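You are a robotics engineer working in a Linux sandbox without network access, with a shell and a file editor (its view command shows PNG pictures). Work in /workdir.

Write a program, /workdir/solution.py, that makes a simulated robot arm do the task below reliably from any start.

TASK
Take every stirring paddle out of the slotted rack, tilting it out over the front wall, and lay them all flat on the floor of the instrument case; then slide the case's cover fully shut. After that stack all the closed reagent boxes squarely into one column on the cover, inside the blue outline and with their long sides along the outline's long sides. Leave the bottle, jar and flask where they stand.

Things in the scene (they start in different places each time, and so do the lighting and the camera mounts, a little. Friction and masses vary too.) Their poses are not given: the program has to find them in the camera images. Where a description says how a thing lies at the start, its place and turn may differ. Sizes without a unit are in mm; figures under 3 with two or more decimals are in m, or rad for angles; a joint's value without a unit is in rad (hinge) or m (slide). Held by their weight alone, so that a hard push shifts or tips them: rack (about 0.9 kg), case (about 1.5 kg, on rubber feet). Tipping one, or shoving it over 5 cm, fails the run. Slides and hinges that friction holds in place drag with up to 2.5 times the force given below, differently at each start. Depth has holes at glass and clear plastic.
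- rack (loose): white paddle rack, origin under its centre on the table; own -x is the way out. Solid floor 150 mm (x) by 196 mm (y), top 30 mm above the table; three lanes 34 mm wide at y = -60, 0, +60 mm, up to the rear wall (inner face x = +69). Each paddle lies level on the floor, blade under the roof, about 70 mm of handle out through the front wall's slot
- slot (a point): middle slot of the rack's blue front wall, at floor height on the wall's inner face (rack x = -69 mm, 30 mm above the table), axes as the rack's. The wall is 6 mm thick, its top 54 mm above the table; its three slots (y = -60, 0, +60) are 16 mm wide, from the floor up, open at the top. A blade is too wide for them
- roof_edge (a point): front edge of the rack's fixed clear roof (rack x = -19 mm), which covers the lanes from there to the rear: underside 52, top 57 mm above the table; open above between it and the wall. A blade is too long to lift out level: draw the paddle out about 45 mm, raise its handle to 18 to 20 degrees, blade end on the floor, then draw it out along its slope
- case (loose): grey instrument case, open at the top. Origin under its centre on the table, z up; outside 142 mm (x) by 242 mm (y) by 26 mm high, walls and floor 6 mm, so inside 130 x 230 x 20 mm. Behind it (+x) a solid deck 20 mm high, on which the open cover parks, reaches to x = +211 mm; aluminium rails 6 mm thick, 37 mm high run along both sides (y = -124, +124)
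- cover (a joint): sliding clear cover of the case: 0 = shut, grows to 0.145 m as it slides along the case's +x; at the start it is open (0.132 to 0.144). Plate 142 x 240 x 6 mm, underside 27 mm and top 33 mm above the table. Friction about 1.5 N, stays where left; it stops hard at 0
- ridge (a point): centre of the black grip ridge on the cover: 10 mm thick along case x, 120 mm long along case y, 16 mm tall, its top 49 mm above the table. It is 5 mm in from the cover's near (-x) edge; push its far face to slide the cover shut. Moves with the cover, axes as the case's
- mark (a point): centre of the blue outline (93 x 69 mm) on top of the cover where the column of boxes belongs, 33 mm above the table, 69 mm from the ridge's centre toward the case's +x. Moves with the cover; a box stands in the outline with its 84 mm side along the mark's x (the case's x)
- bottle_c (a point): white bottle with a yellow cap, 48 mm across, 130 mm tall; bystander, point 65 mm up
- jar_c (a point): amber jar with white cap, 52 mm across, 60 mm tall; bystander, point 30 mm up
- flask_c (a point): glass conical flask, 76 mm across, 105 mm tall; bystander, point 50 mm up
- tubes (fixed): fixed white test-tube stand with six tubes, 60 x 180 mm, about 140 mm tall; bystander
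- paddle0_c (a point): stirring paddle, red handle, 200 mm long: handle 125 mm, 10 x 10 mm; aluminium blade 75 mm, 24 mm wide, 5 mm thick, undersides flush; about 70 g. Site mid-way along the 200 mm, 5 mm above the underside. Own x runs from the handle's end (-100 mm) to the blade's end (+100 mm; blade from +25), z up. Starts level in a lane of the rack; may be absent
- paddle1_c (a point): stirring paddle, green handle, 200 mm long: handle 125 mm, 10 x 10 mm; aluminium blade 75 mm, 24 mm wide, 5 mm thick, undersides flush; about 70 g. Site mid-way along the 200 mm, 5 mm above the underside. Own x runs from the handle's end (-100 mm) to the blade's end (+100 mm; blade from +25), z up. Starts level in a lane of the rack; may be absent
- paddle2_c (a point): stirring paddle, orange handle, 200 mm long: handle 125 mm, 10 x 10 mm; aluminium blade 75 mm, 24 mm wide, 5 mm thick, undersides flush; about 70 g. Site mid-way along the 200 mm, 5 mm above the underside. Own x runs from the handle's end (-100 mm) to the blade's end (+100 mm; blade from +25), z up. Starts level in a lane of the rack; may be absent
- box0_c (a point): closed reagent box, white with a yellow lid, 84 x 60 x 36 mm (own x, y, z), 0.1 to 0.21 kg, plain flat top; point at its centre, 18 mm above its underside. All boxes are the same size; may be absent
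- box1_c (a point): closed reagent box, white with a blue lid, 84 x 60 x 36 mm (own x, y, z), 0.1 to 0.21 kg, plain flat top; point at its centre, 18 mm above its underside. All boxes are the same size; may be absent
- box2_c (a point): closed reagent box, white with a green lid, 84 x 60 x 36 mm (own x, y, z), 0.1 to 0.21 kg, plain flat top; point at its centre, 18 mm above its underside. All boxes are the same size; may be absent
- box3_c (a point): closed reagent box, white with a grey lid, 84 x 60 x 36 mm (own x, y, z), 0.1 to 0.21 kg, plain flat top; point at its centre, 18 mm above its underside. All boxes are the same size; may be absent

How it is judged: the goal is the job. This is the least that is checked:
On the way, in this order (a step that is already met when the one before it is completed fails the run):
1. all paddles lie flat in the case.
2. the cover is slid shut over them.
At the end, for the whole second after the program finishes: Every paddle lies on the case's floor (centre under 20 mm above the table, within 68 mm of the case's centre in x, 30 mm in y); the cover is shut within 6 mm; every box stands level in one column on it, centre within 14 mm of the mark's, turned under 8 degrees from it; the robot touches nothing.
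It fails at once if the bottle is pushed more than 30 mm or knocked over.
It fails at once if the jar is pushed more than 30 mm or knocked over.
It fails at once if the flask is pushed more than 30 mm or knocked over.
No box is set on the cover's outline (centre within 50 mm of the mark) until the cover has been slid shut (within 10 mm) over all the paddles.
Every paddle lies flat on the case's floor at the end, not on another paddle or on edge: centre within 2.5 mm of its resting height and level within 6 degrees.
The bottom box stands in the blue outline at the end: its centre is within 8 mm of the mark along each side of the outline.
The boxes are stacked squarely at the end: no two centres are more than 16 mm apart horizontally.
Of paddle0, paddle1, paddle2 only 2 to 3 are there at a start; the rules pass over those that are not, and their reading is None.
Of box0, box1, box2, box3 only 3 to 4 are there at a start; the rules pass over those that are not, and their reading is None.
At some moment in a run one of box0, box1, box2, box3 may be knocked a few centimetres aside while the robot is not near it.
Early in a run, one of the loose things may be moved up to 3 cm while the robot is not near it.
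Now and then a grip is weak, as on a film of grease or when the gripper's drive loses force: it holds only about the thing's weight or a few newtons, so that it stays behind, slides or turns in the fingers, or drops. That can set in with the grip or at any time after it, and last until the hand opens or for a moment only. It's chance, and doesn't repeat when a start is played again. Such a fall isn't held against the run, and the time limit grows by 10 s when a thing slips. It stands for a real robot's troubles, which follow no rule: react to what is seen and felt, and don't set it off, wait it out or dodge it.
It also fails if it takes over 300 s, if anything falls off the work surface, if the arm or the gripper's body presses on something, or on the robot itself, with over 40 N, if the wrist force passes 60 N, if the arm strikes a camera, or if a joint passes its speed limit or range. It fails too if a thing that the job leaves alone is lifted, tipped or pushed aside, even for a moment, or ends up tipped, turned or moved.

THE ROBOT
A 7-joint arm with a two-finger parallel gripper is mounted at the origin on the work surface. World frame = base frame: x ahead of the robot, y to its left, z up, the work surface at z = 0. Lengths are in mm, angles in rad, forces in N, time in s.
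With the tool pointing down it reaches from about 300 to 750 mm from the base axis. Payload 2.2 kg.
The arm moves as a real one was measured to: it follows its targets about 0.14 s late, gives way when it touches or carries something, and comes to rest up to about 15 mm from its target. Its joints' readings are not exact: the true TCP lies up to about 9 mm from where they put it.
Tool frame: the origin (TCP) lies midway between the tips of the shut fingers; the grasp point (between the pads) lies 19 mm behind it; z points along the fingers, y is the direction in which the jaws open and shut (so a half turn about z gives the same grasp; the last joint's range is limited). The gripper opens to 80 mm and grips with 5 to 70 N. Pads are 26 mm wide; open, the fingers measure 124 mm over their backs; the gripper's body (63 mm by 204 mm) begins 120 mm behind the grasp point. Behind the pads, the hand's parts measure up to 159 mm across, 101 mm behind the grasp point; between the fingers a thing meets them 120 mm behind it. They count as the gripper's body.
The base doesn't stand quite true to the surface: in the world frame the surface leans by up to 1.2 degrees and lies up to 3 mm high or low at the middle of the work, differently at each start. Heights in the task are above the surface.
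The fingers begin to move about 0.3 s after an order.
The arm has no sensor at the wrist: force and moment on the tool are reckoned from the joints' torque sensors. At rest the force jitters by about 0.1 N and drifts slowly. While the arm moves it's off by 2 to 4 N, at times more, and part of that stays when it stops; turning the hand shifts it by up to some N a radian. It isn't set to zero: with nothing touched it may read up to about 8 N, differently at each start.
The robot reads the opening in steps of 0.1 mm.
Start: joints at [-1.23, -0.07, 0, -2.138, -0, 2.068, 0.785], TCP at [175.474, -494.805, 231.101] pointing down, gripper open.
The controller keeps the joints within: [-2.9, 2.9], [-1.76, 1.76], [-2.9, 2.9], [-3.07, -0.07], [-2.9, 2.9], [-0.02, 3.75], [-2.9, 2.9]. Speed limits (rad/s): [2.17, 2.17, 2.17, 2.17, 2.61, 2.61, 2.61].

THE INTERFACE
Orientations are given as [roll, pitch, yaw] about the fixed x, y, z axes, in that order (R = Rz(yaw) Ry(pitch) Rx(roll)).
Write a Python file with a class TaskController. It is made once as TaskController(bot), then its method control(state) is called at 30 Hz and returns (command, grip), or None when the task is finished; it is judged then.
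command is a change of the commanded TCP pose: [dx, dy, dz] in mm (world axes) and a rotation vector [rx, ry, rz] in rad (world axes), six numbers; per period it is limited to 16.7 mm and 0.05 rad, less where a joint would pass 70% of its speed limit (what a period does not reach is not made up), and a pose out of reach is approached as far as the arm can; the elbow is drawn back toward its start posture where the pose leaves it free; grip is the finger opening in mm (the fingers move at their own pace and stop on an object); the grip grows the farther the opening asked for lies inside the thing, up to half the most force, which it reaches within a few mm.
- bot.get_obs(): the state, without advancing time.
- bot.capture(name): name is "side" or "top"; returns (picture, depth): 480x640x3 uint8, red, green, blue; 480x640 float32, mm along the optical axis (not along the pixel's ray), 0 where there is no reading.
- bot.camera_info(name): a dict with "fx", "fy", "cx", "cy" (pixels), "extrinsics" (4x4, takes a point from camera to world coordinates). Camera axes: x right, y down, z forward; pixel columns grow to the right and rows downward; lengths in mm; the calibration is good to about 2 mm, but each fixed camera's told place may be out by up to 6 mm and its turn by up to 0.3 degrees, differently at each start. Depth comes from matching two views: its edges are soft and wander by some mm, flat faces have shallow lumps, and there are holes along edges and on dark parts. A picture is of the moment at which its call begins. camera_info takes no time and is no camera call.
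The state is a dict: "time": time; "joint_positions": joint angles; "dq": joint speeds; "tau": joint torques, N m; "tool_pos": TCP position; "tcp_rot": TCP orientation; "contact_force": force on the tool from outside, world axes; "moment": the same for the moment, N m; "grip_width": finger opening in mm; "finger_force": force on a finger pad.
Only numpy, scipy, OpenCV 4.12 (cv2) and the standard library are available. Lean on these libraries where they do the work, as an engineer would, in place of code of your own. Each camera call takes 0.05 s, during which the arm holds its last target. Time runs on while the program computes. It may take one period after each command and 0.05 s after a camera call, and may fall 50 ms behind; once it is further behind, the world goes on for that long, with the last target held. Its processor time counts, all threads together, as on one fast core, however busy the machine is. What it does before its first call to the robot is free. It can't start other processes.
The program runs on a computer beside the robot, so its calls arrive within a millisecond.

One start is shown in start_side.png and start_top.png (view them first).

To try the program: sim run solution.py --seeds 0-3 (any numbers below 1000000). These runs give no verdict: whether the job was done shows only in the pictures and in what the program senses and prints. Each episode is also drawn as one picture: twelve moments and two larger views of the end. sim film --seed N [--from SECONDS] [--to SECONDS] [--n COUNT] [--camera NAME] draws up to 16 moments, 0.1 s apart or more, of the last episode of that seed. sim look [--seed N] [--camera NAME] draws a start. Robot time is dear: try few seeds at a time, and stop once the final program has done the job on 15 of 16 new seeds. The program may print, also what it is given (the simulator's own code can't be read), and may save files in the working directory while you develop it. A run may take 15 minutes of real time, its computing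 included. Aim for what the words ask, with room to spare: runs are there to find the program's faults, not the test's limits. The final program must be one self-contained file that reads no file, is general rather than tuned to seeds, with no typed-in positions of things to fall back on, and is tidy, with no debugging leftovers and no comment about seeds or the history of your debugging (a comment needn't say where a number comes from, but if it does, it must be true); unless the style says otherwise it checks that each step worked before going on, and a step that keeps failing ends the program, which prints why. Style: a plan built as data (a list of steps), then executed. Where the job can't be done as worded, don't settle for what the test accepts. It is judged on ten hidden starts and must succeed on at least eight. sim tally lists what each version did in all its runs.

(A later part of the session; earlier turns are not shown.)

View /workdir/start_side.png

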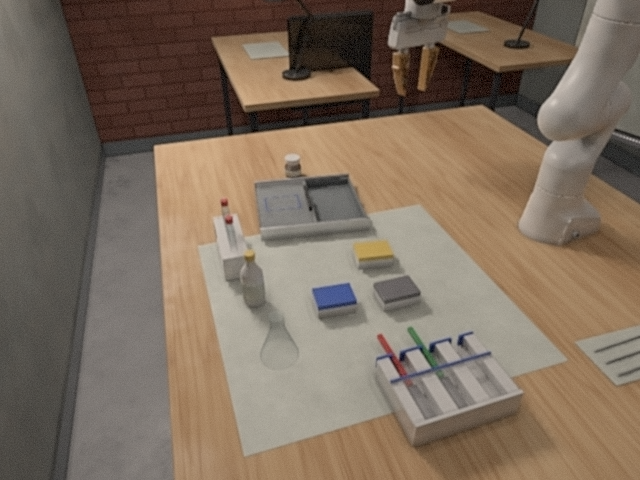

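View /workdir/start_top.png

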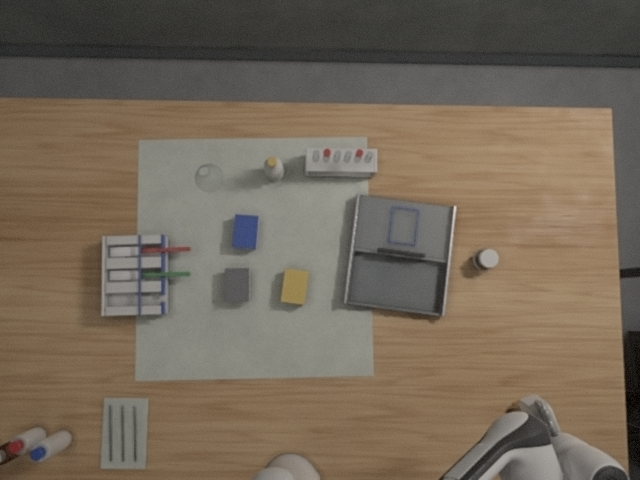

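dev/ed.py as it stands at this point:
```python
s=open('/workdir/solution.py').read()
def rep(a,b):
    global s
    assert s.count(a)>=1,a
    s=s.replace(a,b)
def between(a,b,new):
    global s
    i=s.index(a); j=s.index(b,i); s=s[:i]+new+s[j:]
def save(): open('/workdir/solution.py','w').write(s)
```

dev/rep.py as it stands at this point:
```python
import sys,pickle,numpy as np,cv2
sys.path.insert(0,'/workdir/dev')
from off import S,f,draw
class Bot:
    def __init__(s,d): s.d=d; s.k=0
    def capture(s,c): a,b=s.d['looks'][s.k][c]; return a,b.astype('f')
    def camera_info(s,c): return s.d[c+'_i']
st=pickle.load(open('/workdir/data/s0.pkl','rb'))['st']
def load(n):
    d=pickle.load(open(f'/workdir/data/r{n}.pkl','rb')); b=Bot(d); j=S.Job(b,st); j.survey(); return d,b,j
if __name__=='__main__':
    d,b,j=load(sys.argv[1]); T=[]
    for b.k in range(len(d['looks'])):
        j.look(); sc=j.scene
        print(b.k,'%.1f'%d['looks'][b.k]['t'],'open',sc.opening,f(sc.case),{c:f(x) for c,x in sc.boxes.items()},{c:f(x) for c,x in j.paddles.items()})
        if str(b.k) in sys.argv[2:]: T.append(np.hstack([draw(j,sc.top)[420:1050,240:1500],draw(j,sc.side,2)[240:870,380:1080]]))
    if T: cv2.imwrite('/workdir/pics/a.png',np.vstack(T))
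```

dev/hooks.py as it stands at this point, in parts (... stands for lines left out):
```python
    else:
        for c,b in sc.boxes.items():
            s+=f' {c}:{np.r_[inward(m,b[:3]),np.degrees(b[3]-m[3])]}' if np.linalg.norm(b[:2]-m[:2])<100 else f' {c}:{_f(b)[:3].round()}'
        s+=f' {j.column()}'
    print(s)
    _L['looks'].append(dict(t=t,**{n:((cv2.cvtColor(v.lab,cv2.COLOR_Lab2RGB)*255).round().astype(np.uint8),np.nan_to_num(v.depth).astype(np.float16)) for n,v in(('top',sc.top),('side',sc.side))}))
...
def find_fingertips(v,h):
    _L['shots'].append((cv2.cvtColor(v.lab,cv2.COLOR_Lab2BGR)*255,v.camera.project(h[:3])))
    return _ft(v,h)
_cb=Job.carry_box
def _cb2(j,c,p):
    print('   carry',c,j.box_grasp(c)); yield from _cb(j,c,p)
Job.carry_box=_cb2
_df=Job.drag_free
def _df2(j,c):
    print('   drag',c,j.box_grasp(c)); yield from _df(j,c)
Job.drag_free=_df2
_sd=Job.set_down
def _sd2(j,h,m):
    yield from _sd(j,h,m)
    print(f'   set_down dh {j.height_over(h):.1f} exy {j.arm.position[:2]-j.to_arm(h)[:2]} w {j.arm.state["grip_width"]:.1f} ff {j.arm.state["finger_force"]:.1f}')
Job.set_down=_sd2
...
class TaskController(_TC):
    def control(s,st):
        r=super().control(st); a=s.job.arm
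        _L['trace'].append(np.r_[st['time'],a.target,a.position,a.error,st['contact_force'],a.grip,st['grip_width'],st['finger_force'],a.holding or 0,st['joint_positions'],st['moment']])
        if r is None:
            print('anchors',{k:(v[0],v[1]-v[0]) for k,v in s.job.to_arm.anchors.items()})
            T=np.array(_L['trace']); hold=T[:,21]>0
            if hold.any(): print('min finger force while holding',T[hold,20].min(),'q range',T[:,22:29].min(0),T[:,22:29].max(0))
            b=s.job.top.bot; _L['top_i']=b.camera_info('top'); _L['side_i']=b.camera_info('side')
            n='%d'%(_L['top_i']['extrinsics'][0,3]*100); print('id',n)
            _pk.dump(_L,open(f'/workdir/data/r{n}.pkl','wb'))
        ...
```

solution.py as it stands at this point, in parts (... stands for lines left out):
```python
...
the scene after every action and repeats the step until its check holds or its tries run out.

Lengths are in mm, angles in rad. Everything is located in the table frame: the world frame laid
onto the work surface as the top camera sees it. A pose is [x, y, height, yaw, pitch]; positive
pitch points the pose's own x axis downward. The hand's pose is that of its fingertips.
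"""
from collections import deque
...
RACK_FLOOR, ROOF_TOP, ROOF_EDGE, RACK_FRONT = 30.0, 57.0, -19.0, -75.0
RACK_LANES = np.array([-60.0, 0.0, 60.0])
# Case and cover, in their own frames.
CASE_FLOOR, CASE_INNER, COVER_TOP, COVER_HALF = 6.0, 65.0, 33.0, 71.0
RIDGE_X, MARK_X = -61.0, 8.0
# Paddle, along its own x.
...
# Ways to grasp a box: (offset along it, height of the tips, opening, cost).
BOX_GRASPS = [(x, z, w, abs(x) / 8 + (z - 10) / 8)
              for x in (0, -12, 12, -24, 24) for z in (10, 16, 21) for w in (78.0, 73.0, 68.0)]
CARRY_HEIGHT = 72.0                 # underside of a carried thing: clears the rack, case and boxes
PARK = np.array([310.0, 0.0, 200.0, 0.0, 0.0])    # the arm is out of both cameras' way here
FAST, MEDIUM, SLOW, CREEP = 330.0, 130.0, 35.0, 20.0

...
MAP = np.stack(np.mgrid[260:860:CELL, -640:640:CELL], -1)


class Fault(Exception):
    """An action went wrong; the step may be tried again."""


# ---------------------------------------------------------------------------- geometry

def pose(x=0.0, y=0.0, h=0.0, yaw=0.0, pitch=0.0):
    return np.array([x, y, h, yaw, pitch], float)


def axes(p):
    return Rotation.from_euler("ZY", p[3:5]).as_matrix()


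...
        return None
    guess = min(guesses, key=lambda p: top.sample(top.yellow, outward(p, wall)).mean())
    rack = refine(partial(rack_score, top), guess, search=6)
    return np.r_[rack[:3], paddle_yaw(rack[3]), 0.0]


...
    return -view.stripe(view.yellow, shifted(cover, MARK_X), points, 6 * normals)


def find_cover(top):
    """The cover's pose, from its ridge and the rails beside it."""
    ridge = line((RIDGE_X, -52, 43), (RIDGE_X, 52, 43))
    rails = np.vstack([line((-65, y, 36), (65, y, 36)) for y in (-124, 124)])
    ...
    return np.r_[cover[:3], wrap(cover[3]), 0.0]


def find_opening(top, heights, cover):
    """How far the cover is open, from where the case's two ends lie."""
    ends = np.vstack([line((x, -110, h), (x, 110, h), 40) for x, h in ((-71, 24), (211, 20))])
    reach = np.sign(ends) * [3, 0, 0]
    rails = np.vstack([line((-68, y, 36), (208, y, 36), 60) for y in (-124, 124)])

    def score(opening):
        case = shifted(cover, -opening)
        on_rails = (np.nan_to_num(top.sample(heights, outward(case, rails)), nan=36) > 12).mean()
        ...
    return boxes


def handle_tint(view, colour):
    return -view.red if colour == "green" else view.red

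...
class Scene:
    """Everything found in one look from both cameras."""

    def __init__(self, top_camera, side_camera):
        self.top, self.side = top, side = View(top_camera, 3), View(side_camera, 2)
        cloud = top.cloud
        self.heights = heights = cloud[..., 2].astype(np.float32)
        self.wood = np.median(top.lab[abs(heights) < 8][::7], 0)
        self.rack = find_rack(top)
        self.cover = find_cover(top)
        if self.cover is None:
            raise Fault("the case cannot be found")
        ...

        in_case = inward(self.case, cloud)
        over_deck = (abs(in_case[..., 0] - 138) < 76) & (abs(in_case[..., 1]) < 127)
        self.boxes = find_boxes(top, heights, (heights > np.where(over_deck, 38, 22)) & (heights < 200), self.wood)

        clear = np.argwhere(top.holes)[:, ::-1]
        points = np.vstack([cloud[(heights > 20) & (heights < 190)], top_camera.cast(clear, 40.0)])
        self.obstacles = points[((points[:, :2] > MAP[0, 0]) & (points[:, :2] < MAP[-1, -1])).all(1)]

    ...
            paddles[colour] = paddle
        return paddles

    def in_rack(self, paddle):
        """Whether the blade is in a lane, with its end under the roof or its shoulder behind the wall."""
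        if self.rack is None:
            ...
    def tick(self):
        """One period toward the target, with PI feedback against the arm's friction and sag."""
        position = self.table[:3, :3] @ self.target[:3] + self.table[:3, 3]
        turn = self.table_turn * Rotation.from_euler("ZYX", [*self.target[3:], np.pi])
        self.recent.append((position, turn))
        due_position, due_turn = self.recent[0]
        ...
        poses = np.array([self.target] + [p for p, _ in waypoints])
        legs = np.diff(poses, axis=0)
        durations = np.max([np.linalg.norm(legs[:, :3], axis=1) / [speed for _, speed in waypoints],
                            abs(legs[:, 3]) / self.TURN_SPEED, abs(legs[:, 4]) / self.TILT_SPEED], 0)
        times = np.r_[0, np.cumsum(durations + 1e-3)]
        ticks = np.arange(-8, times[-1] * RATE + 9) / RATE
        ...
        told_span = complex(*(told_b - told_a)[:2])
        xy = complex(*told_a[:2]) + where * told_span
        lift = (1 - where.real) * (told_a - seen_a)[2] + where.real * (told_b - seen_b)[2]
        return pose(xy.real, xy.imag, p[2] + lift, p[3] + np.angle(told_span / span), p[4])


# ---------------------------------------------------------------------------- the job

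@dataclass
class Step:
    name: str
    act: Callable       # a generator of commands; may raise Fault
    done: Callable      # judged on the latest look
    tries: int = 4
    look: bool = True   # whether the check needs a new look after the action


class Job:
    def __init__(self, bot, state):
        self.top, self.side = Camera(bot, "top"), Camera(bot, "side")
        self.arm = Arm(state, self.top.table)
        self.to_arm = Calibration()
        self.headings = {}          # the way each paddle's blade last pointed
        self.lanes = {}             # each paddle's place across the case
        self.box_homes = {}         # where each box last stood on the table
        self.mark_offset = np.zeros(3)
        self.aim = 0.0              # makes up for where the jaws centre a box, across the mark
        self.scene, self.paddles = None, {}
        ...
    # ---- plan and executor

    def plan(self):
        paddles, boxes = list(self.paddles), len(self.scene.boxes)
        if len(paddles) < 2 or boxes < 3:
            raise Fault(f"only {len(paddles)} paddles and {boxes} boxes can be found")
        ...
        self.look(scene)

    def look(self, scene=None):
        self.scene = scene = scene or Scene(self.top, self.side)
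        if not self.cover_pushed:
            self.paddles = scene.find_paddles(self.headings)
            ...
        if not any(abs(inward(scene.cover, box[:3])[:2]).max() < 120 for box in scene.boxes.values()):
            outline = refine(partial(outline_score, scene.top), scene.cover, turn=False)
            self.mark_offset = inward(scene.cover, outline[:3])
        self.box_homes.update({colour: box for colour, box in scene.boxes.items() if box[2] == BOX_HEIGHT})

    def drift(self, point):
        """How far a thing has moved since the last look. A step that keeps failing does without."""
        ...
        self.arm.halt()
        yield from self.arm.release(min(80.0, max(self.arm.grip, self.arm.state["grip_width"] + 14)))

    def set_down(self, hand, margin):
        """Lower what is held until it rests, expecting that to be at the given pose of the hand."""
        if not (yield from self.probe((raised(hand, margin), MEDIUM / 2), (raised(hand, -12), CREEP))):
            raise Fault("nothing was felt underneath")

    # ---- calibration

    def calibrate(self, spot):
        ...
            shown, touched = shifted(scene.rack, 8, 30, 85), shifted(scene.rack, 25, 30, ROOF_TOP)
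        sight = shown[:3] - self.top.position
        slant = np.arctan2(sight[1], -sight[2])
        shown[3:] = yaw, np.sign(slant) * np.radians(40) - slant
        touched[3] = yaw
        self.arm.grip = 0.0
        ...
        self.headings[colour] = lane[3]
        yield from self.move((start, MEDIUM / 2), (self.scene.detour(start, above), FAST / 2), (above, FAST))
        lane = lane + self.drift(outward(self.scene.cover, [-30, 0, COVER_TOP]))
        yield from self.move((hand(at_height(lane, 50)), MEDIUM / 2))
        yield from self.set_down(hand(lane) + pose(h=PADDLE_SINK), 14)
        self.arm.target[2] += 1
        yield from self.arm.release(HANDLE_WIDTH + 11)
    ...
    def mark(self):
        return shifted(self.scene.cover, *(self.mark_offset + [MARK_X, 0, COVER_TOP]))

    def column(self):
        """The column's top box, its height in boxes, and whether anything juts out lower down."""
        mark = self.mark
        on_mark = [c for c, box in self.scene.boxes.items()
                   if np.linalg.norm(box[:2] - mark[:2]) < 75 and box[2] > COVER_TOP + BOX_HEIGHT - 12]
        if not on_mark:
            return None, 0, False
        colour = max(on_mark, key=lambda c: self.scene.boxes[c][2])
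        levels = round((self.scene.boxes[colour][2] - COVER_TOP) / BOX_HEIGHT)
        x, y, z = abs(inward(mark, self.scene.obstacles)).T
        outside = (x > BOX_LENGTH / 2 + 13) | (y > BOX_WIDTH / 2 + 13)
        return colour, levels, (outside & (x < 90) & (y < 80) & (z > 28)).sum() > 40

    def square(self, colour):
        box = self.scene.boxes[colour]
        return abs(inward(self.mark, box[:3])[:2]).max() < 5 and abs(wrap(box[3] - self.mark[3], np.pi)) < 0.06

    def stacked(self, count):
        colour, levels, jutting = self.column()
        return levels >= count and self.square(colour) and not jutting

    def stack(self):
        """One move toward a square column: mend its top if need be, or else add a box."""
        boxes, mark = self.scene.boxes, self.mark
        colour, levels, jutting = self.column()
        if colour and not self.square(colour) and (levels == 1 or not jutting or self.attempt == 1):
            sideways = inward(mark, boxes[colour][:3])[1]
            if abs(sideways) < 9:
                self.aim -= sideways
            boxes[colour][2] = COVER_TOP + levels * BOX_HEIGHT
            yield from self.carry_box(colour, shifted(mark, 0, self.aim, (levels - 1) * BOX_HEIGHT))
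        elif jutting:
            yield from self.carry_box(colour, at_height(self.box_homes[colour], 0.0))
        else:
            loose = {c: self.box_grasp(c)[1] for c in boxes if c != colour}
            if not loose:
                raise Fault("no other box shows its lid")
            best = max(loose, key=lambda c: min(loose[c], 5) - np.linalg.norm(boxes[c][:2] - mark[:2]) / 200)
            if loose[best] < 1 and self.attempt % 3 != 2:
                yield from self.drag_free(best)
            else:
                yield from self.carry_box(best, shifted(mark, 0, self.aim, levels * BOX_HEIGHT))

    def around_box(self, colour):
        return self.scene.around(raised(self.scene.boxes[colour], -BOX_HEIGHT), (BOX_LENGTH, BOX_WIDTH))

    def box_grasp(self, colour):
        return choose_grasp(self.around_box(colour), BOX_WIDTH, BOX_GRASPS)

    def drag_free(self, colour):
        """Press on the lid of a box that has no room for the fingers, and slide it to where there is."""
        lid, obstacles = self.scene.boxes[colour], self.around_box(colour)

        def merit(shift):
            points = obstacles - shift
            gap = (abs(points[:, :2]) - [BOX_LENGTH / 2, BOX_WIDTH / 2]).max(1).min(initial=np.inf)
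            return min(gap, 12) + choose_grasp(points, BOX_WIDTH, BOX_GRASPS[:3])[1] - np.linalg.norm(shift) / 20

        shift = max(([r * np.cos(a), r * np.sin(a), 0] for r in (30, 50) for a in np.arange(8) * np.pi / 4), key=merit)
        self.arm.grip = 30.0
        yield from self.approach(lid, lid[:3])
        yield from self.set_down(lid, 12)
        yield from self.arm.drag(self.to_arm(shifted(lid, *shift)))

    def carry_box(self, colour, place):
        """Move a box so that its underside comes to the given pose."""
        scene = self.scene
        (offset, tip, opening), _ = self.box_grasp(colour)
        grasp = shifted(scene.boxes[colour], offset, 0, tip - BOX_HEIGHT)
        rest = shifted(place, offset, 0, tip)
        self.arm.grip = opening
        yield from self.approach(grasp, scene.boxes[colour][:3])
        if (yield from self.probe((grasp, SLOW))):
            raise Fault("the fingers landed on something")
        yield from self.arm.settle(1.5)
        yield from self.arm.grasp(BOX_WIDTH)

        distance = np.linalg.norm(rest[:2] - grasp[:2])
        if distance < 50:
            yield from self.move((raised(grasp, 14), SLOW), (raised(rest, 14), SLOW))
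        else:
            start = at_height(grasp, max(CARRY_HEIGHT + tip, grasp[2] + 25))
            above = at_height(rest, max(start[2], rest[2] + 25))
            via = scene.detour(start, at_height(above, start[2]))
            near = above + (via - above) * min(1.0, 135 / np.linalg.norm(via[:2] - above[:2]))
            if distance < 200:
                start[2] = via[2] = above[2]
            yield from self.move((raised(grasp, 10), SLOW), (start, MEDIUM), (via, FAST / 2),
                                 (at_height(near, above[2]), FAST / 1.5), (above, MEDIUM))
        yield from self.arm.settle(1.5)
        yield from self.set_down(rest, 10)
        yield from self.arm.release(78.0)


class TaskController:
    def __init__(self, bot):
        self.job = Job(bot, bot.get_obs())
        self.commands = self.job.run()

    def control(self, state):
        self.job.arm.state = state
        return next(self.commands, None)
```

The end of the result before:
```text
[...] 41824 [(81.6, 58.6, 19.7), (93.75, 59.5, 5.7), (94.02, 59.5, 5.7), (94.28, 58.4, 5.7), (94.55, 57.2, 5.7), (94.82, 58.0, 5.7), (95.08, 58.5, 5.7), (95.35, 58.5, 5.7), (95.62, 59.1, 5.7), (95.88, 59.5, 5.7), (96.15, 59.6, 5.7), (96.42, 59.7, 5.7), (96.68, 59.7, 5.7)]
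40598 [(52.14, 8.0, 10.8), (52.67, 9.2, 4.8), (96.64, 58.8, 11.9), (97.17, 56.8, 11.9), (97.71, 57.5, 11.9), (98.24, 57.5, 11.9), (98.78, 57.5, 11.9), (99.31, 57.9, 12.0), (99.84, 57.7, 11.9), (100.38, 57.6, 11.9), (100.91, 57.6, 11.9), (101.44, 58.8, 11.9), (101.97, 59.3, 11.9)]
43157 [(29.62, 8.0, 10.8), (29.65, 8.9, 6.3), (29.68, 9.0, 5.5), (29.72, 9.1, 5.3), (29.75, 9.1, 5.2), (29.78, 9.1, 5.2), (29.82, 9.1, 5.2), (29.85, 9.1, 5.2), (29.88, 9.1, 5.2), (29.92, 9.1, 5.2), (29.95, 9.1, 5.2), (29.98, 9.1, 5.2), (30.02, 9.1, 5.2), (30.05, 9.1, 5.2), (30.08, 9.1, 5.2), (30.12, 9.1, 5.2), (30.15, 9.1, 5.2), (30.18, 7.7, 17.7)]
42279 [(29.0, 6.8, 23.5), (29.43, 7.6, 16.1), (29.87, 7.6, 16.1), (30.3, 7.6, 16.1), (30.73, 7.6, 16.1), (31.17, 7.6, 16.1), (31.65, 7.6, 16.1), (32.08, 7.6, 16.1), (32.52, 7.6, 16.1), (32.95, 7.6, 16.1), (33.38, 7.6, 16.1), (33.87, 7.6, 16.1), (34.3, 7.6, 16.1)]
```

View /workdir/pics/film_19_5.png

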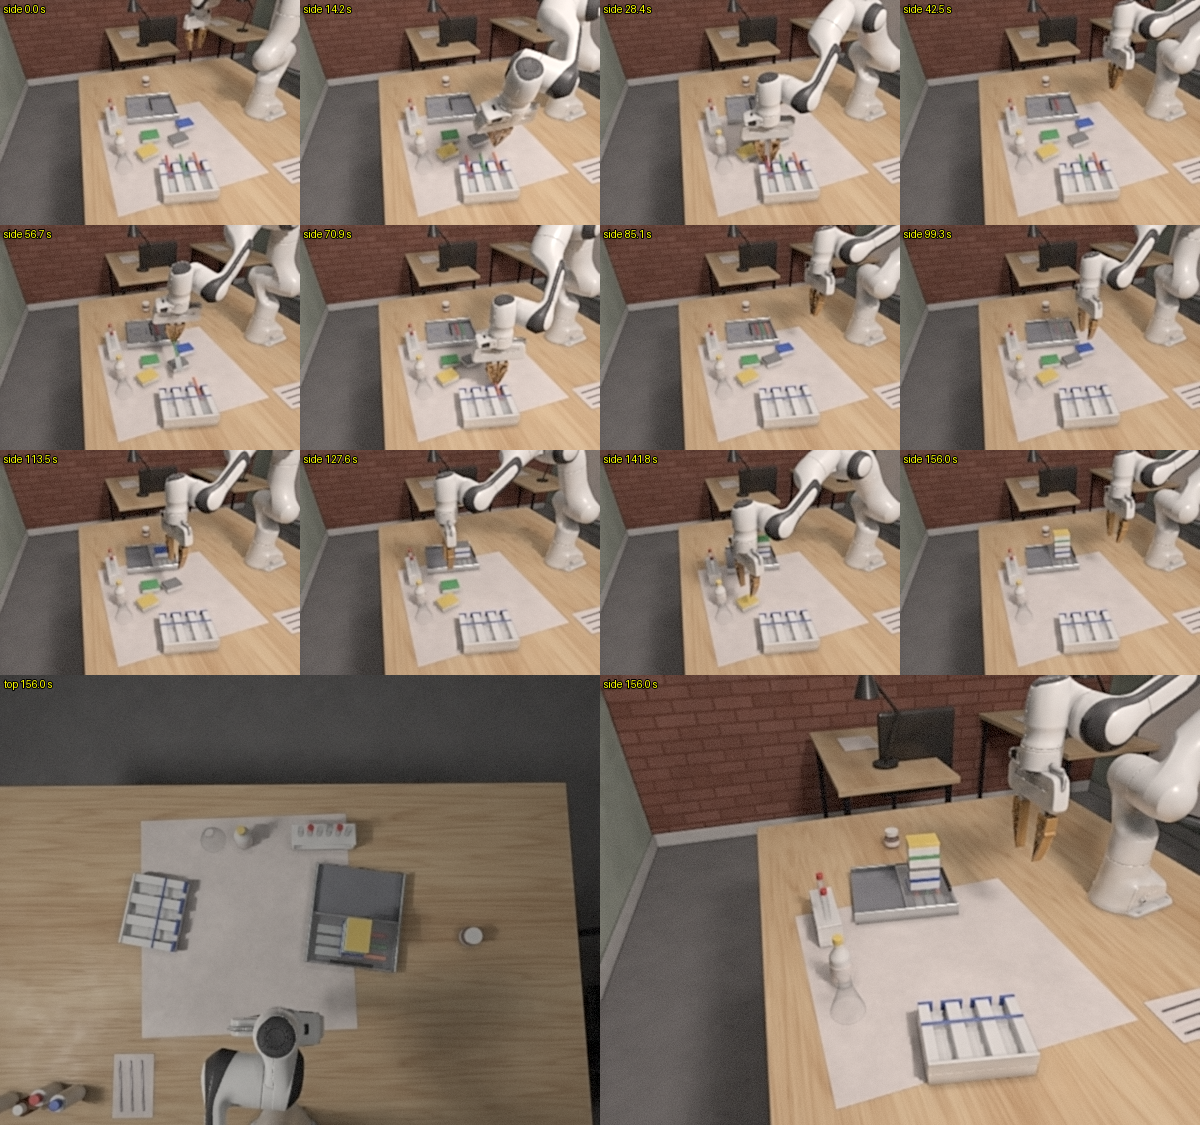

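```bash
cd /workdir/dev; python3 - <<'E'
from ed import *
rep("""A pose is [x, y, height, yaw, pitch]; positive
pitch points the pose's own x axis downward. The hand's pose is that of its fingertips.""","""A pose is [x, y, height, yaw, pitch, roll].
The hand's pose is that of its fingertips, with z pointing back up the fingers and y along the jaws.""")
rep("""def pose(x=0.0, y=0.0, h=0.0, yaw=0.0, pitch=0.0):
    return np.array([x, y, h, yaw, pitch], float)""","""def pose(x=0.0, y=0.0, h=0.0, yaw=0.0, pitch=0.0, roll=0.0):
    return np.array([x, y, h, yaw, pitch, roll], float)""")
rep('Rotation.from_euler("ZY", p[3:5])','Rotation.from_euler("ZYX", p[3:])')
rep("200.0, 0.0, 0.0])   ","200.0, 0.0, 0.0, 0.0])   ")
rep("np.r_[rack[:3], paddle_yaw(rack[3]), 0.0]","pose(*rack[:3], paddle_yaw(rack[3]))")
rep('Rotation.from_euler("ZYX", [*self.target[3:], np.pi])','Rotation.from_euler("ZYX", self.target[3:] + [0, 0, np.pi])')
rep("abs(legs[:, 4]) / self.TILT_SPEED","abs(legs[:, 4:]).max(1) / self.TILT_SPEED")
rep("np.angle(told_span / span), p[4])","np.angle(told_span / span), *p[4:])")
rep("shown[3:] = yaw,","shown[3:5] = yaw,")
rep("CARRY_HEIGHT = 72.0","CARRY_HEIGHT = 66.0")
rep("top_camera.cast(clear, 40.0)","top_camera.cast(clear, 36.0)")
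between("def find_cover(","def find_opening",'''def find_cover(top, last):
    """The cover's pose, from its ridge and the rails beside it; last is its pose before, if known."""
    ridge = line((RIDGE_X, -52, 43), (RIDGE_X, 52, 43))
    rails = np.vstack([line((-65, y, 36), (65, y, 36)) for y in (-124, 124)])
    holes = cv2.GaussianBlur(top.holes, (3, 3), 0)

    def score(p):
        return (top.stripe(top.light, p, rails, [0, 6, 0]) - top.stripe(top.light, p, ridge, [8, 0, 0])
                - 30 * top.stripe(holes, p, ridge, [8, 0, 0]))

    def both_marks(p):
        return outline_score(top, p) - 10 * top.sample(holes, outward(p, ridge)).mean()

    guesses = [p for p in clear_plate(top, 142, 240, COVER_TOP) if last is None or np.cos(p[3] - last[3]) > 0]
    if not guesses:
        return None
    cover = max((refine(score, p, search=9) for p in guesses), key=both_marks)
    return pose(*cover[:3], wrap(cover[3]))


''')
between("    def score(opening):","def handle_tint",'''    def on_rails(opening):
        return (np.nan_to_num(top.sample(heights, outward(shifted(cover, -opening), rails)), nan=36) > 12).mean()

    def contrast(opening):
        inner, outer = top.sample(top.lab, outward(shifted(cover, -opening), [ends - reach, ends + reach]))
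        return np.linalg.norm((outer - inner) * [0.15, 1, 1], axis=1).mean()

    rough = max(np.arange(0, 146, 4.0), key=lambda opening: contrast(opening) + 40 * on_rails(opening))
    return max(rough + np.arange(-8, 8, 0.5), key=contrast)


def fit_face(top, mask, size, h, slack):
    """Pose of the level rectangle of this size, at height h, that a mask of the picture marks."""
    guess = find_rectangle((top.map(mask.astype(np.float32), h) > 0.5).astype(np.uint8), *size, slack)
    if guess is None:
        return None
    points, normals = rectangle(*size, -3)
    layers = np.dstack([top.lab, 20 * cv2.GaussianBlur(top.holes, (3, 3), 0)])

    def score(p):
        inner, outer = top.sample(layers, outward(p, [points - 2.5 * normals, points + 2.5 * normals]))
        return np.sqrt(np.linalg.norm(inner - outer, axis=-1)).mean()

    face = refine(score, at_height(guess, h), search=3)
    return pose(*face[:3], wrap(face[3], np.pi))


def find_boxes(top, cloud, raised_area, wood):
    """The pose and the uphill slope of each box's lid that faces up, by the lid's colour."""
    light, red, yellow = cv2.split(cv2.GaussianBlur(top.lab, (3, 3), 0))
    green = red < -0.5 * abs(yellow) - 4
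    lids = {"yellow": (yellow > 16) & ~green & (red < 0.3 * yellow), "blue": yellow < -10, "green": green,
            "grey": (np.hypot(red, yellow) < 8) & (light < 1.2 * wood[0])}
    boxes, slopes = {}, {}
    for colour, mask in lids.items():
        count, labels = cv2.connectedComponents(solid(mask & raised_area))
        for label in range(1, count):
            blob = labels == label
            depth_in_blob = cv2.distanceTransform(blob.astype(np.uint8), cv2.DIST_L2, 3)
            core = cloud[(depth_in_blob > 0.45 * depth_in_blob.max()) & raised_area]
            if len(core) < 60:
                continue
            centre = core.mean(0)
            slope = np.linalg.lstsq(core[:, :2] - centre[:2], core[:, 2] - centre[2], rcond=None)[0]
            lid = solid(blob & (abs((cloud - centre) @ np.r_[-slope, 1]) < 16))
            h = BOX_HEIGHT if centre[2] < BOX_HEIGHT + 5 else centre[2]
            box = fit_face(top, lid, (BOX_LENGTH, BOX_WIDTH), h, 21)
            if box is not None:
                boxes[colour], slopes[colour] = box, slope
    return boxes, slopes


''')
rep("def __init__(self, top_camera, side_camera):","def __init__(self, top_camera, side_camera, last=None):")
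rep("find_cover(top)\n","find_cover(top, last and last.cover)\n")
rep("scene or Scene(self.top, self.side)","scene or Scene(self.top, self.side, self.scene)")
rep('''        self.boxes = find_boxes(top, heights, (heights > np.where(over_deck, 38, 22)) & (heights < 200), self.wood)
''','''        raised_area = (heights > np.where(over_deck, 38, 22)) & (heights < 200)
        self.boxes, self.slopes = find_boxes(top, cloud, raised_area, self.wood)
''')
rep('''    def in_rack(self, paddle):''','''    def find_tumbled(self):
        """A box that does not show its lid: how it lies, its top face, and which way the lid faces."""
        for lie in TUMBLED:
            for support in (0.0, COVER_TOP, DECK_TOP):
                h = support + lie.height
                count, labels = cv2.connectedComponents(solid(abs(self.heights - h) < 13))
                for label in range(1, count):
                    face = fit_face(self.top, labels == label, lie.face, h, 13)
                    if face is None or any(np.linalg.norm(box[:2] - face[:2]) < 40 for box in self.boxes.values()):
                        continue
                    if support and abs(inward(self.case, face[:3])[1]) > 127:
                        continue
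                    rim = np.array(lie.tips_over) * (BOX_HEIGHT / 2 - 4)
                    light, red, yellow = self.top.sample(self.top.lab, outward(face, [rim, -rim])).T
                    return lie, face, 1 if np.argmax(np.hypot(red, yellow) - light) == 0 else -1
        return None

    def free_spot(self, yaw):
        """A pose on the table, in easy reach, far from everything and farthest from tall things."""
        spots = np.array([(r * np.cos(a), r * np.sin(a)) for r in np.arange(420, 581, 20)
                          for a in np.arange(-0.6, 0.61, 0.04)])
        room = cKDTree(self.obstacles[:, :2]).query(spots)[0]
        return pose(*spots[np.argmax(np.minimum(room, 100) + np.minimum(self.headroom(spots), 280) / 4)], yaw=yaw)

    def headroom(self, spots):
        """The distance from spots on the table to the nearest tall thing."""
        return cKDTree(self.obstacles[self.obstacles[:, 2] > 95, :2]).query(spots)[0]

    def in_rack(self, paddle):''')
rep("CASE_FLOOR, CASE_INNER, COVER_TOP, COVER_HALF = 6.0, 65.0, 33.0, 71.0","CASE_FLOOR, CASE_INNER, DECK_TOP, COVER_TOP, COVER_HALF = 6.0, 65.0, 20.0, 33.0, 71.0")
rep('''class Fault(Exception):''','''@dataclass
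class Lie:
    """A way in which a box can lie after a fall, and the quarter turn that brings it nearer upright."""
    face: tuple         # the top face: along the pads, across the jaws
    height: float
    tips_over: tuple    # the axis along which it is tipped over
    grasp_tilt: float
    release_tilt: float


TUMBLED = [Lie((BOX_LENGTH, BOX_HEIGHT), BOX_WIDTH, (0, 1, 0), 0.0, 0.78),       # on its side
           Lie((BOX_HEIGHT, BOX_WIDTH), BOX_LENGTH, (1, 0, 0), 0.0, 0.7),        # on its end
           Lie((BOX_LENGTH, BOX_WIDTH), BOX_HEIGHT, (1, 0, 0), -0.65, 0.75)]     # upside down


class Fault(Exception):''')
rep("        self.box_homes = {}         # where each box last stood on the table\n","        self.box_count = 0\n")
rep("        self.box_homes.update({colour: box for colour, box in scene.boxes.items() if box[2] == BOX_HEIGHT})\n","        self.box_count = max(self.box_count, len(scene.boxes))\n")
rep("paddles, boxes = list(self.paddles), len(self.scene.boxes)","paddles, boxes = list(self.paddles), self.box_count")
between("    def set_down(","    # ---- calibration",'''    def set_down(self, hand):
        """Lower the hand until it or its load rests, expecting that to be at the given pose."""
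        if not (yield from self.probe((raised(hand, 24), MEDIUM / 2), (raised(hand, -12), CREEP))):
            raise Fault("nothing was felt underneath")

''')
rep("""        yield from self.move((hand(at_height(lane, 50)), MEDIUM / 2))
        yield from self.set_down(hand(lane) + pose(h=PADDLE_SINK), 14)""","""        yield from self.move((hand(at_height(lane, 50)), MEDIUM / 2))
        yield from self.set_down(raised(hand(lane), PADDLE_SINK))""")
between("    def column(self)","class TaskController",'''    def column(self):
        """The column's top box, its height in boxes, and whether anything juts out lower down."""
        mark, boxes = self.mark, self.scene.boxes
        on_mark = [c for c, box in boxes.items()
                   if np.linalg.norm(box[:2] - mark[:2]) < 75 and box[2] > COVER_TOP + BOX_HEIGHT - 12]
        if not on_mark:
            return None, 0, False
        colour = max(on_mark, key=lambda c: boxes[c][2])
        points = self.scene.obstacles
        for footprint in [mark] + [box for c, box in boxes.items() if c != colour]:
            points = points[(abs(inward(footprint, points)[:, :2]) > [BOX_LENGTH / 2 + 13, BOX_WIDTH / 2 + 13]).any(1)]
        x, y, z = inward(mark, points).T
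        jutting = ((abs(x) < 90) & (abs(y) < 80) & (z > 28)).sum() > 40
        return colour, round((boxes[colour][2] - COVER_TOP) / BOX_HEIGHT), jutting

    def leans(self, colour):
        return np.linalg.norm(self.scene.slopes[colour]) > 0.33

    def square(self, colour):
        box, mark = self.scene.boxes[colour], self.mark
        return (abs(inward(mark, box[:3])[:2]).max() < 5 and abs(wrap(box[3] - mark[3], np.pi)) < 0.06
                and not self.leans(colour))

    def stacked(self, count):
        colour, levels, jutting = self.column()
        return levels >= count and self.square(colour) and not jutting

    def stack(self):
        """One move toward a square column: right a fallen box, mend the column, or add a box to it."""
        boxes, mark = self.scene.boxes, self.mark
        top, levels, jutting = self.column()
        loose = {c: self.box_grasp(c)[1] for c in boxes if c != top}
        tumbled = self.scene.find_tumbled() if levels + len(loose) < self.box_count else None
        if tumbled:
            yield from self.turn_over(*tumbled)
        elif top and not self.square(top) and (levels == 1 or not jutting or self.attempt == 1):
            sideways = inward(mark, boxes[top][:3])[1]
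            if 5 <= abs(sideways) < 9:
                self.aim -= sideways
            yield from self.move_box(top, shifted(mark, 0, self.aim, (levels - 1) * BOX_HEIGHT))
        elif jutting:
            yield from self.move_box(top, self.scene.free_spot(mark[3]))
        elif not loose:
            raise Fault("no other box can be found")
        else:
            best = max(loose, key=lambda c: min(loose[c], 5) - np.linalg.norm(boxes[c][:2] - mark[:2]) / 200)
            if (loose[best] < 1 or self.leans(best)) and self.attempt % 4 != 3:
                yield from self.drag_free(best)
            else:
                yield from self.move_box(best, shifted(mark, 0, self.aim, levels * BOX_HEIGHT))

    def around_box(self, colour):
        return self.scene.around(raised(self.scene.boxes[colour], -BOX_HEIGHT), (BOX_LENGTH, BOX_WIDTH))

    def box_grasp(self, colour):
        return choose_grasp(self.around_box(colour), BOX_WIDTH, BOX_GRASPS)

    def move_box(self, colour, place):
        """Move a box so that its underside comes to the given pose."""
        lid = self.scene.boxes[colour]
        (offset, tip, opening), _ = self.box_grasp(colour)
        grasp, rest = shifted(lid, offset, 0, tip - BOX_HEIGHT), shifted(place, offset, 0, tip)
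        yield from self.take_box(grasp, lid[:3], opening, BOX_WIDTH)
        yield from self.carry_box(grasp, rest, tip)
        yield from self.set_down(rest)
        yield from self.arm.release(78.0)

    def take_box(self, grasp, point, opening, width):
        self.arm.grip = opening
        yield from self.approach(grasp, point)
        if (yield from self.probe((grasp, SLOW))):
            raise Fault("the fingers landed on something")
        yield from self.arm.settle(1.5)
        yield from self.arm.grasp(width)

    def carry_box(self, grasp, rest, hang):
        """Bring a box that hangs this far below the fingertips to 25 mm above the hand's rest pose."""
        distance = np.linalg.norm(rest[:2] - grasp[:2])
        start = at_height(grasp, max(grasp[2] + 25, 0 if distance < 50 else CARRY_HEIGHT + hang))
        above = at_height(rest, max(start[2], rest[2] + 25))
        if distance < 200:
            route = [(at_height(start, above[2]), MEDIUM / 2)]
        else:
            via = self.scene.detour(start, at_height(above, start[2]))
            near = above + (via - above) * min(1.0, 135 / np.linalg.norm(via[:2] - above[:2]))
            route = [(start, MEDIUM), (via, FAST / 2), (at_height(near, above[2]), FAST / 1.5)]
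        yield from self.move((raised(grasp, 10), SLOW), *route, (above, MEDIUM))
        yield from self.arm.settle(2.5, 0.8)

    def drag_free(self, colour):
        """Press on the lid of a box that leans or leaves no room for the fingers, and slide it clear."""
        lid, obstacles = self.scene.boxes[colour], self.around_box(colour)
        uphill = inward(pose(yaw=lid[3]), [*self.scene.slopes[colour], 0]) * self.leans(colour)

        def merit(shift):
            points = obstacles[obstacles[:, 2] > 8] - shift
            gap = (abs(points[:, :2]) - [BOX_LENGTH / 2, BOX_WIDTH / 2]).max(1).min(initial=np.inf)
            room = choose_grasp(points, BOX_WIDTH, BOX_GRASPS[:3])[1]
            return min(gap, 12) + room - np.linalg.norm(shift) / 20 - uphill @ shift / 2

        shift = max(([r * np.cos(a), r * np.sin(a), 0] for r in (30, 55) for a in np.arange(8) * np.pi / 4), key=merit)
        self.arm.grip = 12.0
        yield from self.approach(lid, lid[:3])
        yield from self.set_down(lid)
        yield from self.arm.drag(self.to_arm(shifted(lid, *shift)))

    def turn_over(self, lie, face, lid_side):
        """Take a tumbled box to a free spot, tilt it past its balance away from its lid, and let go."""
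        grasp_tilt, release_tilt = lie.grasp_tilt, lie.release_tilt
        if grasp_tilt and self.scene.headroom(face[:2]) < 220:
            grasp_tilt = release_tilt = 0.0     # no room to lean the hand here: only move the box
        tilt = (1 if lie.grasp_tilt else lid_side) * pose(pitch=-lie.tips_over[0], roll=lie.tips_over[1])
        reach = lie.height / 2 - 22             # from the box's centre up to the fingertips
        grasp = shifted(raised(face, -lie.height / 2) + grasp_tilt * tilt, z=reach)
        turn = release_tilt - grasp_tilt
        centre_height = (lie.height * np.cos(turn) + np.dot(lie.face, lie.tips_over[:2]) * np.sin(turn)) / 2
        rest = shifted(raised(self.scene.free_spot(0.0), centre_height) + release_tilt * tilt, z=reach)
        yield from self.take_box(grasp, face[:3], lie.face[1] + 18, lie.face[1])
        yield from self.carry_box(grasp, np.r_[rest[:4], grasp[4:]], rest[2])
        yield from self.move((raised(rest, 30), MEDIUM / 2))
        yield from self.set_down(rest)
        yield from self.arm.release(78.0)
        yield from self.arm.move((shifted(self.arm.target, z=60), MEDIUM / 2))


''')
rep("tries=7","tries=9")
save()
h=open('hooks.py').read().replace("Job.carry_box","Job.move_box")
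h=h.replace("def _sd2(j,h,m):\n    yield from _sd(j,h,m)","def _sd2(j,h):\n    yield from _sd(j,h)")
h=h.replace("s+=f' {j.column()}'","s+=f' {j.column()} slopes {[round(float(np.linalg.norm(v)),2) for v in sc.slopes.values()]}'")
h=h.replace("_sd=Job.set_down","""_to=Job.turn_over
def _to2(j,l,f,s):
    print('   turn',l.face,_f(f),s); yield from _to(j,l,f,s)
Job.turn_over=_to2
_sd=Job.set_down""")
h=h.replace("""            if hold.any(): print('min finger force while holding',T[hold,20].min(),'q range',T[:,22:29].min(0),T[:,22:29].max(0))
""","""            lab,n=ndimage.label(hold&(T[:,20]<28))
            for k in range(1,n+1):
                i=np.flatnonzero(lab==k); i0=i[0]
                while hold[i0-1]: i0-=1
                print(f'weak at {T[i[0],0]:.1f} ({T[i[0],0]-T[i0,0]:.1f} after grip) for {T[i[-1],0]-T[i[0],0]:.1f} f {np.median(T[i,20]):.1f} holding {T[i[0],21]:.0f} h {T[i[0],3]:.0f}')
            print('q range',T[:,22:29].min(0),T[:,22:29].max(0))
""").replace("np.r_[st['time'],a.target,","np.r_[st['time'],a.target[:5],")
open('hooks.py','w').write(h)
E
cd ..; python3 dev/off.py | grep -v len | cut -c1-230; for n in 40598 43157 41824 42279 43791; do python3 dev/rep.py $n | cut -c1-62; done
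```

```text
0 t 0.72 0.36 side shift [10.7  1.4  0. ] rack [588.3 366.5   0.   81.1   0.    0. ] case [ 466.7 -273.6    0.     3.6    0.     0. ] open 138.0 markoff [-0.7 -0.   0. ] wood [52.5  6.8 15.9]
    {'yellow': array([461.5, 179.4,  36. ,   2. ,   0. ,   0. ]), 'blue': array([467.4,  56.2,  36. ,   0.3,   0. ,   0. ]), 'green': array([671.5,  60.9,  36. , -14.9,   0. ,   0. ]), 'grey': array([700.3, 164.7,  36. ,   0.9,   
1 t 0.44 0.31 side shift [-3.8 11.1  0. ] rack [542.5 353.    0.   91.9   0.    0. ] case [ 513.3 -229.5    0.    -1.6    0.     0. ] open 138.0 markoff [-0.9 -0.2  0. ] wood [54.7  4.5 17.9]
    {'yellow': array([433.9,  19.8,  36. ,  12.7,   0. ,   0. ]), 'blue': array([588.8,  88.5,  36. , -21. ,   0. ,   0. ]), 'green': array([691.6, -25.6,  36. ,   0.3,   0. ,   0. ]), 'grey': array([437.8, 168.3,  36. , -13.6,   
2 t 0.49 0.38 side shift [-0.5 -4.6  0. ] rack [494.6 329.6   0.   74.7   0.    0. ] case [ 507.8 -204.     0.    -7.7    0.     0. ] open 135.5 markoff [-0.6 -1.6  0. ] wood [49.   5.3 16.6]
    {'yellow': array([666.2,  21.2,  36. ,  -6.5,   0. ,   0. ]), 'blue': array([633.1, 161.8,  36. ,  -6. ,   0. ,   0. ]), 'green': array([503.9,  13.9,  36. ,  15.1,   0. ,   0. ]), 'grey': array([494.1, 108. ,  36. ,   6.7,   
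3 t 0.46 0.35 side shift [ 0.  -7.5  0. ] rack [554.8 308.1   0.   86.4   0.    0. ] case [ 450.5 -220.8    0.    -5.8    0.     0. ] open 140.5 markoff [-0.5 -0.9  0. ] wood [49.5  4.6 16.4]
    {'yellow': array([479.4, -21.8,  36. ,  14. ,   0. ,   0. ]), 'blue': array([686.8, 140.6,  36. , -11.9,   0. ,   0. ]), 'green': array([626.6,  38.5,  36. ,   1.8,   0. ,   0. ]), 'grey': array([508.1, 102. ,  36. , -12.3,   
4 t 0.45 0.30 side shift [ 0.  1. -0.] rack [568.5 348.5   0.   81.8   0.    0. ] case [ 488.6 -294.6    0.    -6.2    0.     0. ] open 142.0 markoff [-1.4  0.5  0. ] wood [52.   5.9 17.2]
    {'yellow': array([644.1,  44. ,  36. ,  -3.8,   0. ,   0. ]), 'blue': array([539.1, -48.4,  36. ,   0.3,   0. ,   0. ]), 'green': array([659.1, 152.9,  36. ,   5.4,   0. ,   0. ]), 'grey': array([426.8, 145.8,  36. ,  -8.1,   
5 t 0.49 0.37 side shift [ 3.6 -1.3  0. ] rack [587.9 355.5   0.   79.2   0.    0. ] case [ 499.9 -196.6    0.    -8.1    0.     0. ] open 132.0 markoff [-1.  -0.4  0. ] wood [50.2  3.4 14.8]
    {'yellow': array([687.6, 152.5,  36. ,  16.4,   0. ,   0. ]), 'blue': array([450. ,   8. ,  36. ,   3.8,   0. ,   0. ]), 'green': array([645.6,  47. ,  36. ,  -4.6,   0. ,   0. ]), 'grey': array([524.8, 110.3,  36. ,  10.5,   
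6 t 0.45 0.31 side shift [-1.6 -3.6 -0. ] rack [529.6 367.9   0.   87.2   0.    0. ] case [ 520.  -242.1    0.    -3.1    0.     0. ] open 139.5 markoff [-0.9  0.4  0. ] wood [52.   5.6 15.9]
    {'yellow': array([637.8, 126. ,  36. ,   8.1,   0. ,   0. ]), 'blue': array([628.2,   3.7,  36. , -10.1,   0. ,   0. ]), 'green': array([479.3, 116.8,  36. ,  -2.8,   0. ,   0. ]), 'grey': array([470. ,  -6.4,  36. ,  12.9,   
7 t 0.60 0.42 side shift [-1.5 -0.3 -0. ] rack [507.1 380.8   0.   79.9   0.    0. ] case [ 439.9 -273.     0.     5.5    0.     0. ] open 141.0 markoff [-0.3 -0.   0. ] wood [47.4  5.8 16.2]
    {'yellow': array([440.9, -50.2,  36. , -11.7,   0. ,   0. ]), 'blue': array([638.3, -12.6,  36. ,   1.5,   0. ,   0. ]), 'green': array([475.8, 132.1,  36. , -17.6,   0. ,   0. ]), 'grey': array([678. ,  98.5,  36. ,  -5.3,   
0 0.4 open 140.5 [ 450.4 -221.     0.    -5.7    0.     0. ] {
1 22.0 open 140.5 [ 450.4 -220.9    0.    -5.8    0.     0. ] 
2 42.2 open 140.5 [ 450.4 -221.     0.    -5.7    0.     0. ] 
3 62.4 open 140.5 [ 450.4 -220.9    0.    -5.8    0.     0. ] 
4 74.5 open -1.0 [ 450.4 -220.9    0.    -5.8    0.     0. ] {
5 89.7 open -0.5 [ 450.5 -221.2    0.    -5.6    0.     0. ] {
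6 107.6 open -0.5 [ 450.  -221.2    0.    -5.6    0.     0. ] 
7 120.7 open -0.5 [ 450.3 -221.1    0.    -5.6    0.     0. ] 
8 137.6 open -2.5 [ 449.9 -221.     0.    -5.6    0.     0. ] 
9 151.2 open 0.5 [ 450.3 -221.     0.    -5.7    0.     0. ] {
10 163.3 open 0.5 [ 450.4 -221.     0.    -5.5    0.     0. ] 
11 180.2 open -2.5 [ 450.2 -221.     0.    -5.2    0.     0. ]
0 0.4 open 142.0 [ 488.6 -294.4    0.    -6.2    0.     0. ] {
1 21.9 open 141.5 [ 480.8 -278.3    0.    -6.2    0.     0. ] 
0 0.4 open 135.5 [ 507.8 -204.2    0.    -7.7    0.     0. ] {
1 22.5 open 135.5 [ 507.8 -204.3    0.    -7.7    0.     0. ] 
2 42.4 open 135.5 [ 507.8 -204.3    0.    -7.7    0.     0. ] 
3 62.3 open 135.5 [ 508.  -204.4    0.    -7.7    0.     0. ] 
4 74.4 open 0.5 [ 507.2 -204.6    0.    -7.2    0.     0. ] {'
5 88.0 open 0.5 [ 507.4 -204.5    0.    -7.4    0.     0. ] {'
6 99.9 open 0.5 [ 507.2 -204.5    0.    -7.1    0.     0. ] {'
7 113.5 open 0.5 [ 507.3 -204.5    0.    -7.2    0.     0. ] {
8 127.8 open 0.5 [ 507.2 -204.4    0.    -7.1    0.     0. ] {
9 142.6 open 0.5 [ 507.3 -204.4    0.    -7.2    0.     0. ] {
0 0.4 open 131.5 [ 500.4 -196.4    0.    -8.2    0.     0. ] {
1 22.4 open 132.5 [ 499.4 -196.9    0.    -8.     0.     0. ] 
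2 42.9 open 132.0 [ 499.9 -196.3    0.    -8.2    0.     0. ] 
3 64.5 open 132.0 [ 499.8 -197.1    0.    -8.     0.     0. ] 
4 84.9 open 132.0 [ 499.9 -196.3    0.    -8.2    0.     0. ] 
5 97.3 open -1.0 [ 499.6 -196.6    0.    -7.9    0.     0. ] {
6 112.1 open -1.0 [ 499.8 -196.7    0.    -7.9    0.     0. ] 
7 125.3 open -0.5 [ 499.4 -196.7    0.    -8.     0.     0. ] 
8 138.9 open -1.0 [ 499.7 -196.5    0.    -8.     0.     0. ] 
9 154.2 open -1.0 [ 499.8 -196.7    0.    -8.     0.     0. ] 
0 0.3 open 137.0 [ 514.1 -228.9    0.    -1.9    0.     0. ] {
1 22.5 open 138.5 [ 513.  -229.7    0.    -1.5    0.     0. ] 
2 43.0 open 138.5 [ 512.9 -229.5    0.    -1.6    0.     0. ] 
3 64.8 open 138.5 [ 513.  -229.6    0.    -1.5    0.     0. ] 
4 77.8 open -0.5 [ 512.5 -229.6    0.    -1.5    0.     0. ] {
5 86.5 open -1.0 [ 512.9 -229.6    0.    -1.5    0.     0. ] {
6 101.7 open -0.5 [ 512.6 -229.6    0.    -1.5    0.     0. ] 
7 115.8 open -0.5 [ 512.6 -229.6    0.    -1.5    0.     0. ] 
8 130.1 open -0.5 [ 512.7 -229.6    0.    -1.6    0.     0. ] 
9 145.3 open -0.5 [ 512.6 -229.6    0.    -1.6    0.     0. ] 
10 147.5 open -0.5 [ 512.8 -229.7    0.    -1.7    0.     0. ]
11 149.8 open -0.5 [ 513.1 -229.6    0.    -1.9    0.     0. ]
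12 152.0 open 0.0 [ 512.7 -229.6    0.    -2.     0.     0. ] 
13 154.2 open 0.0 [ 512.5 -229.6    0.    -1.7    0.     0. ] 
14 156.5 open 0.0 [ 513.1 -229.6    0.    -2.     0.     0. ] 
15 158.7 open 0.0 [ 513.1 -229.6    0.    -2.1    0.     0. ]
```

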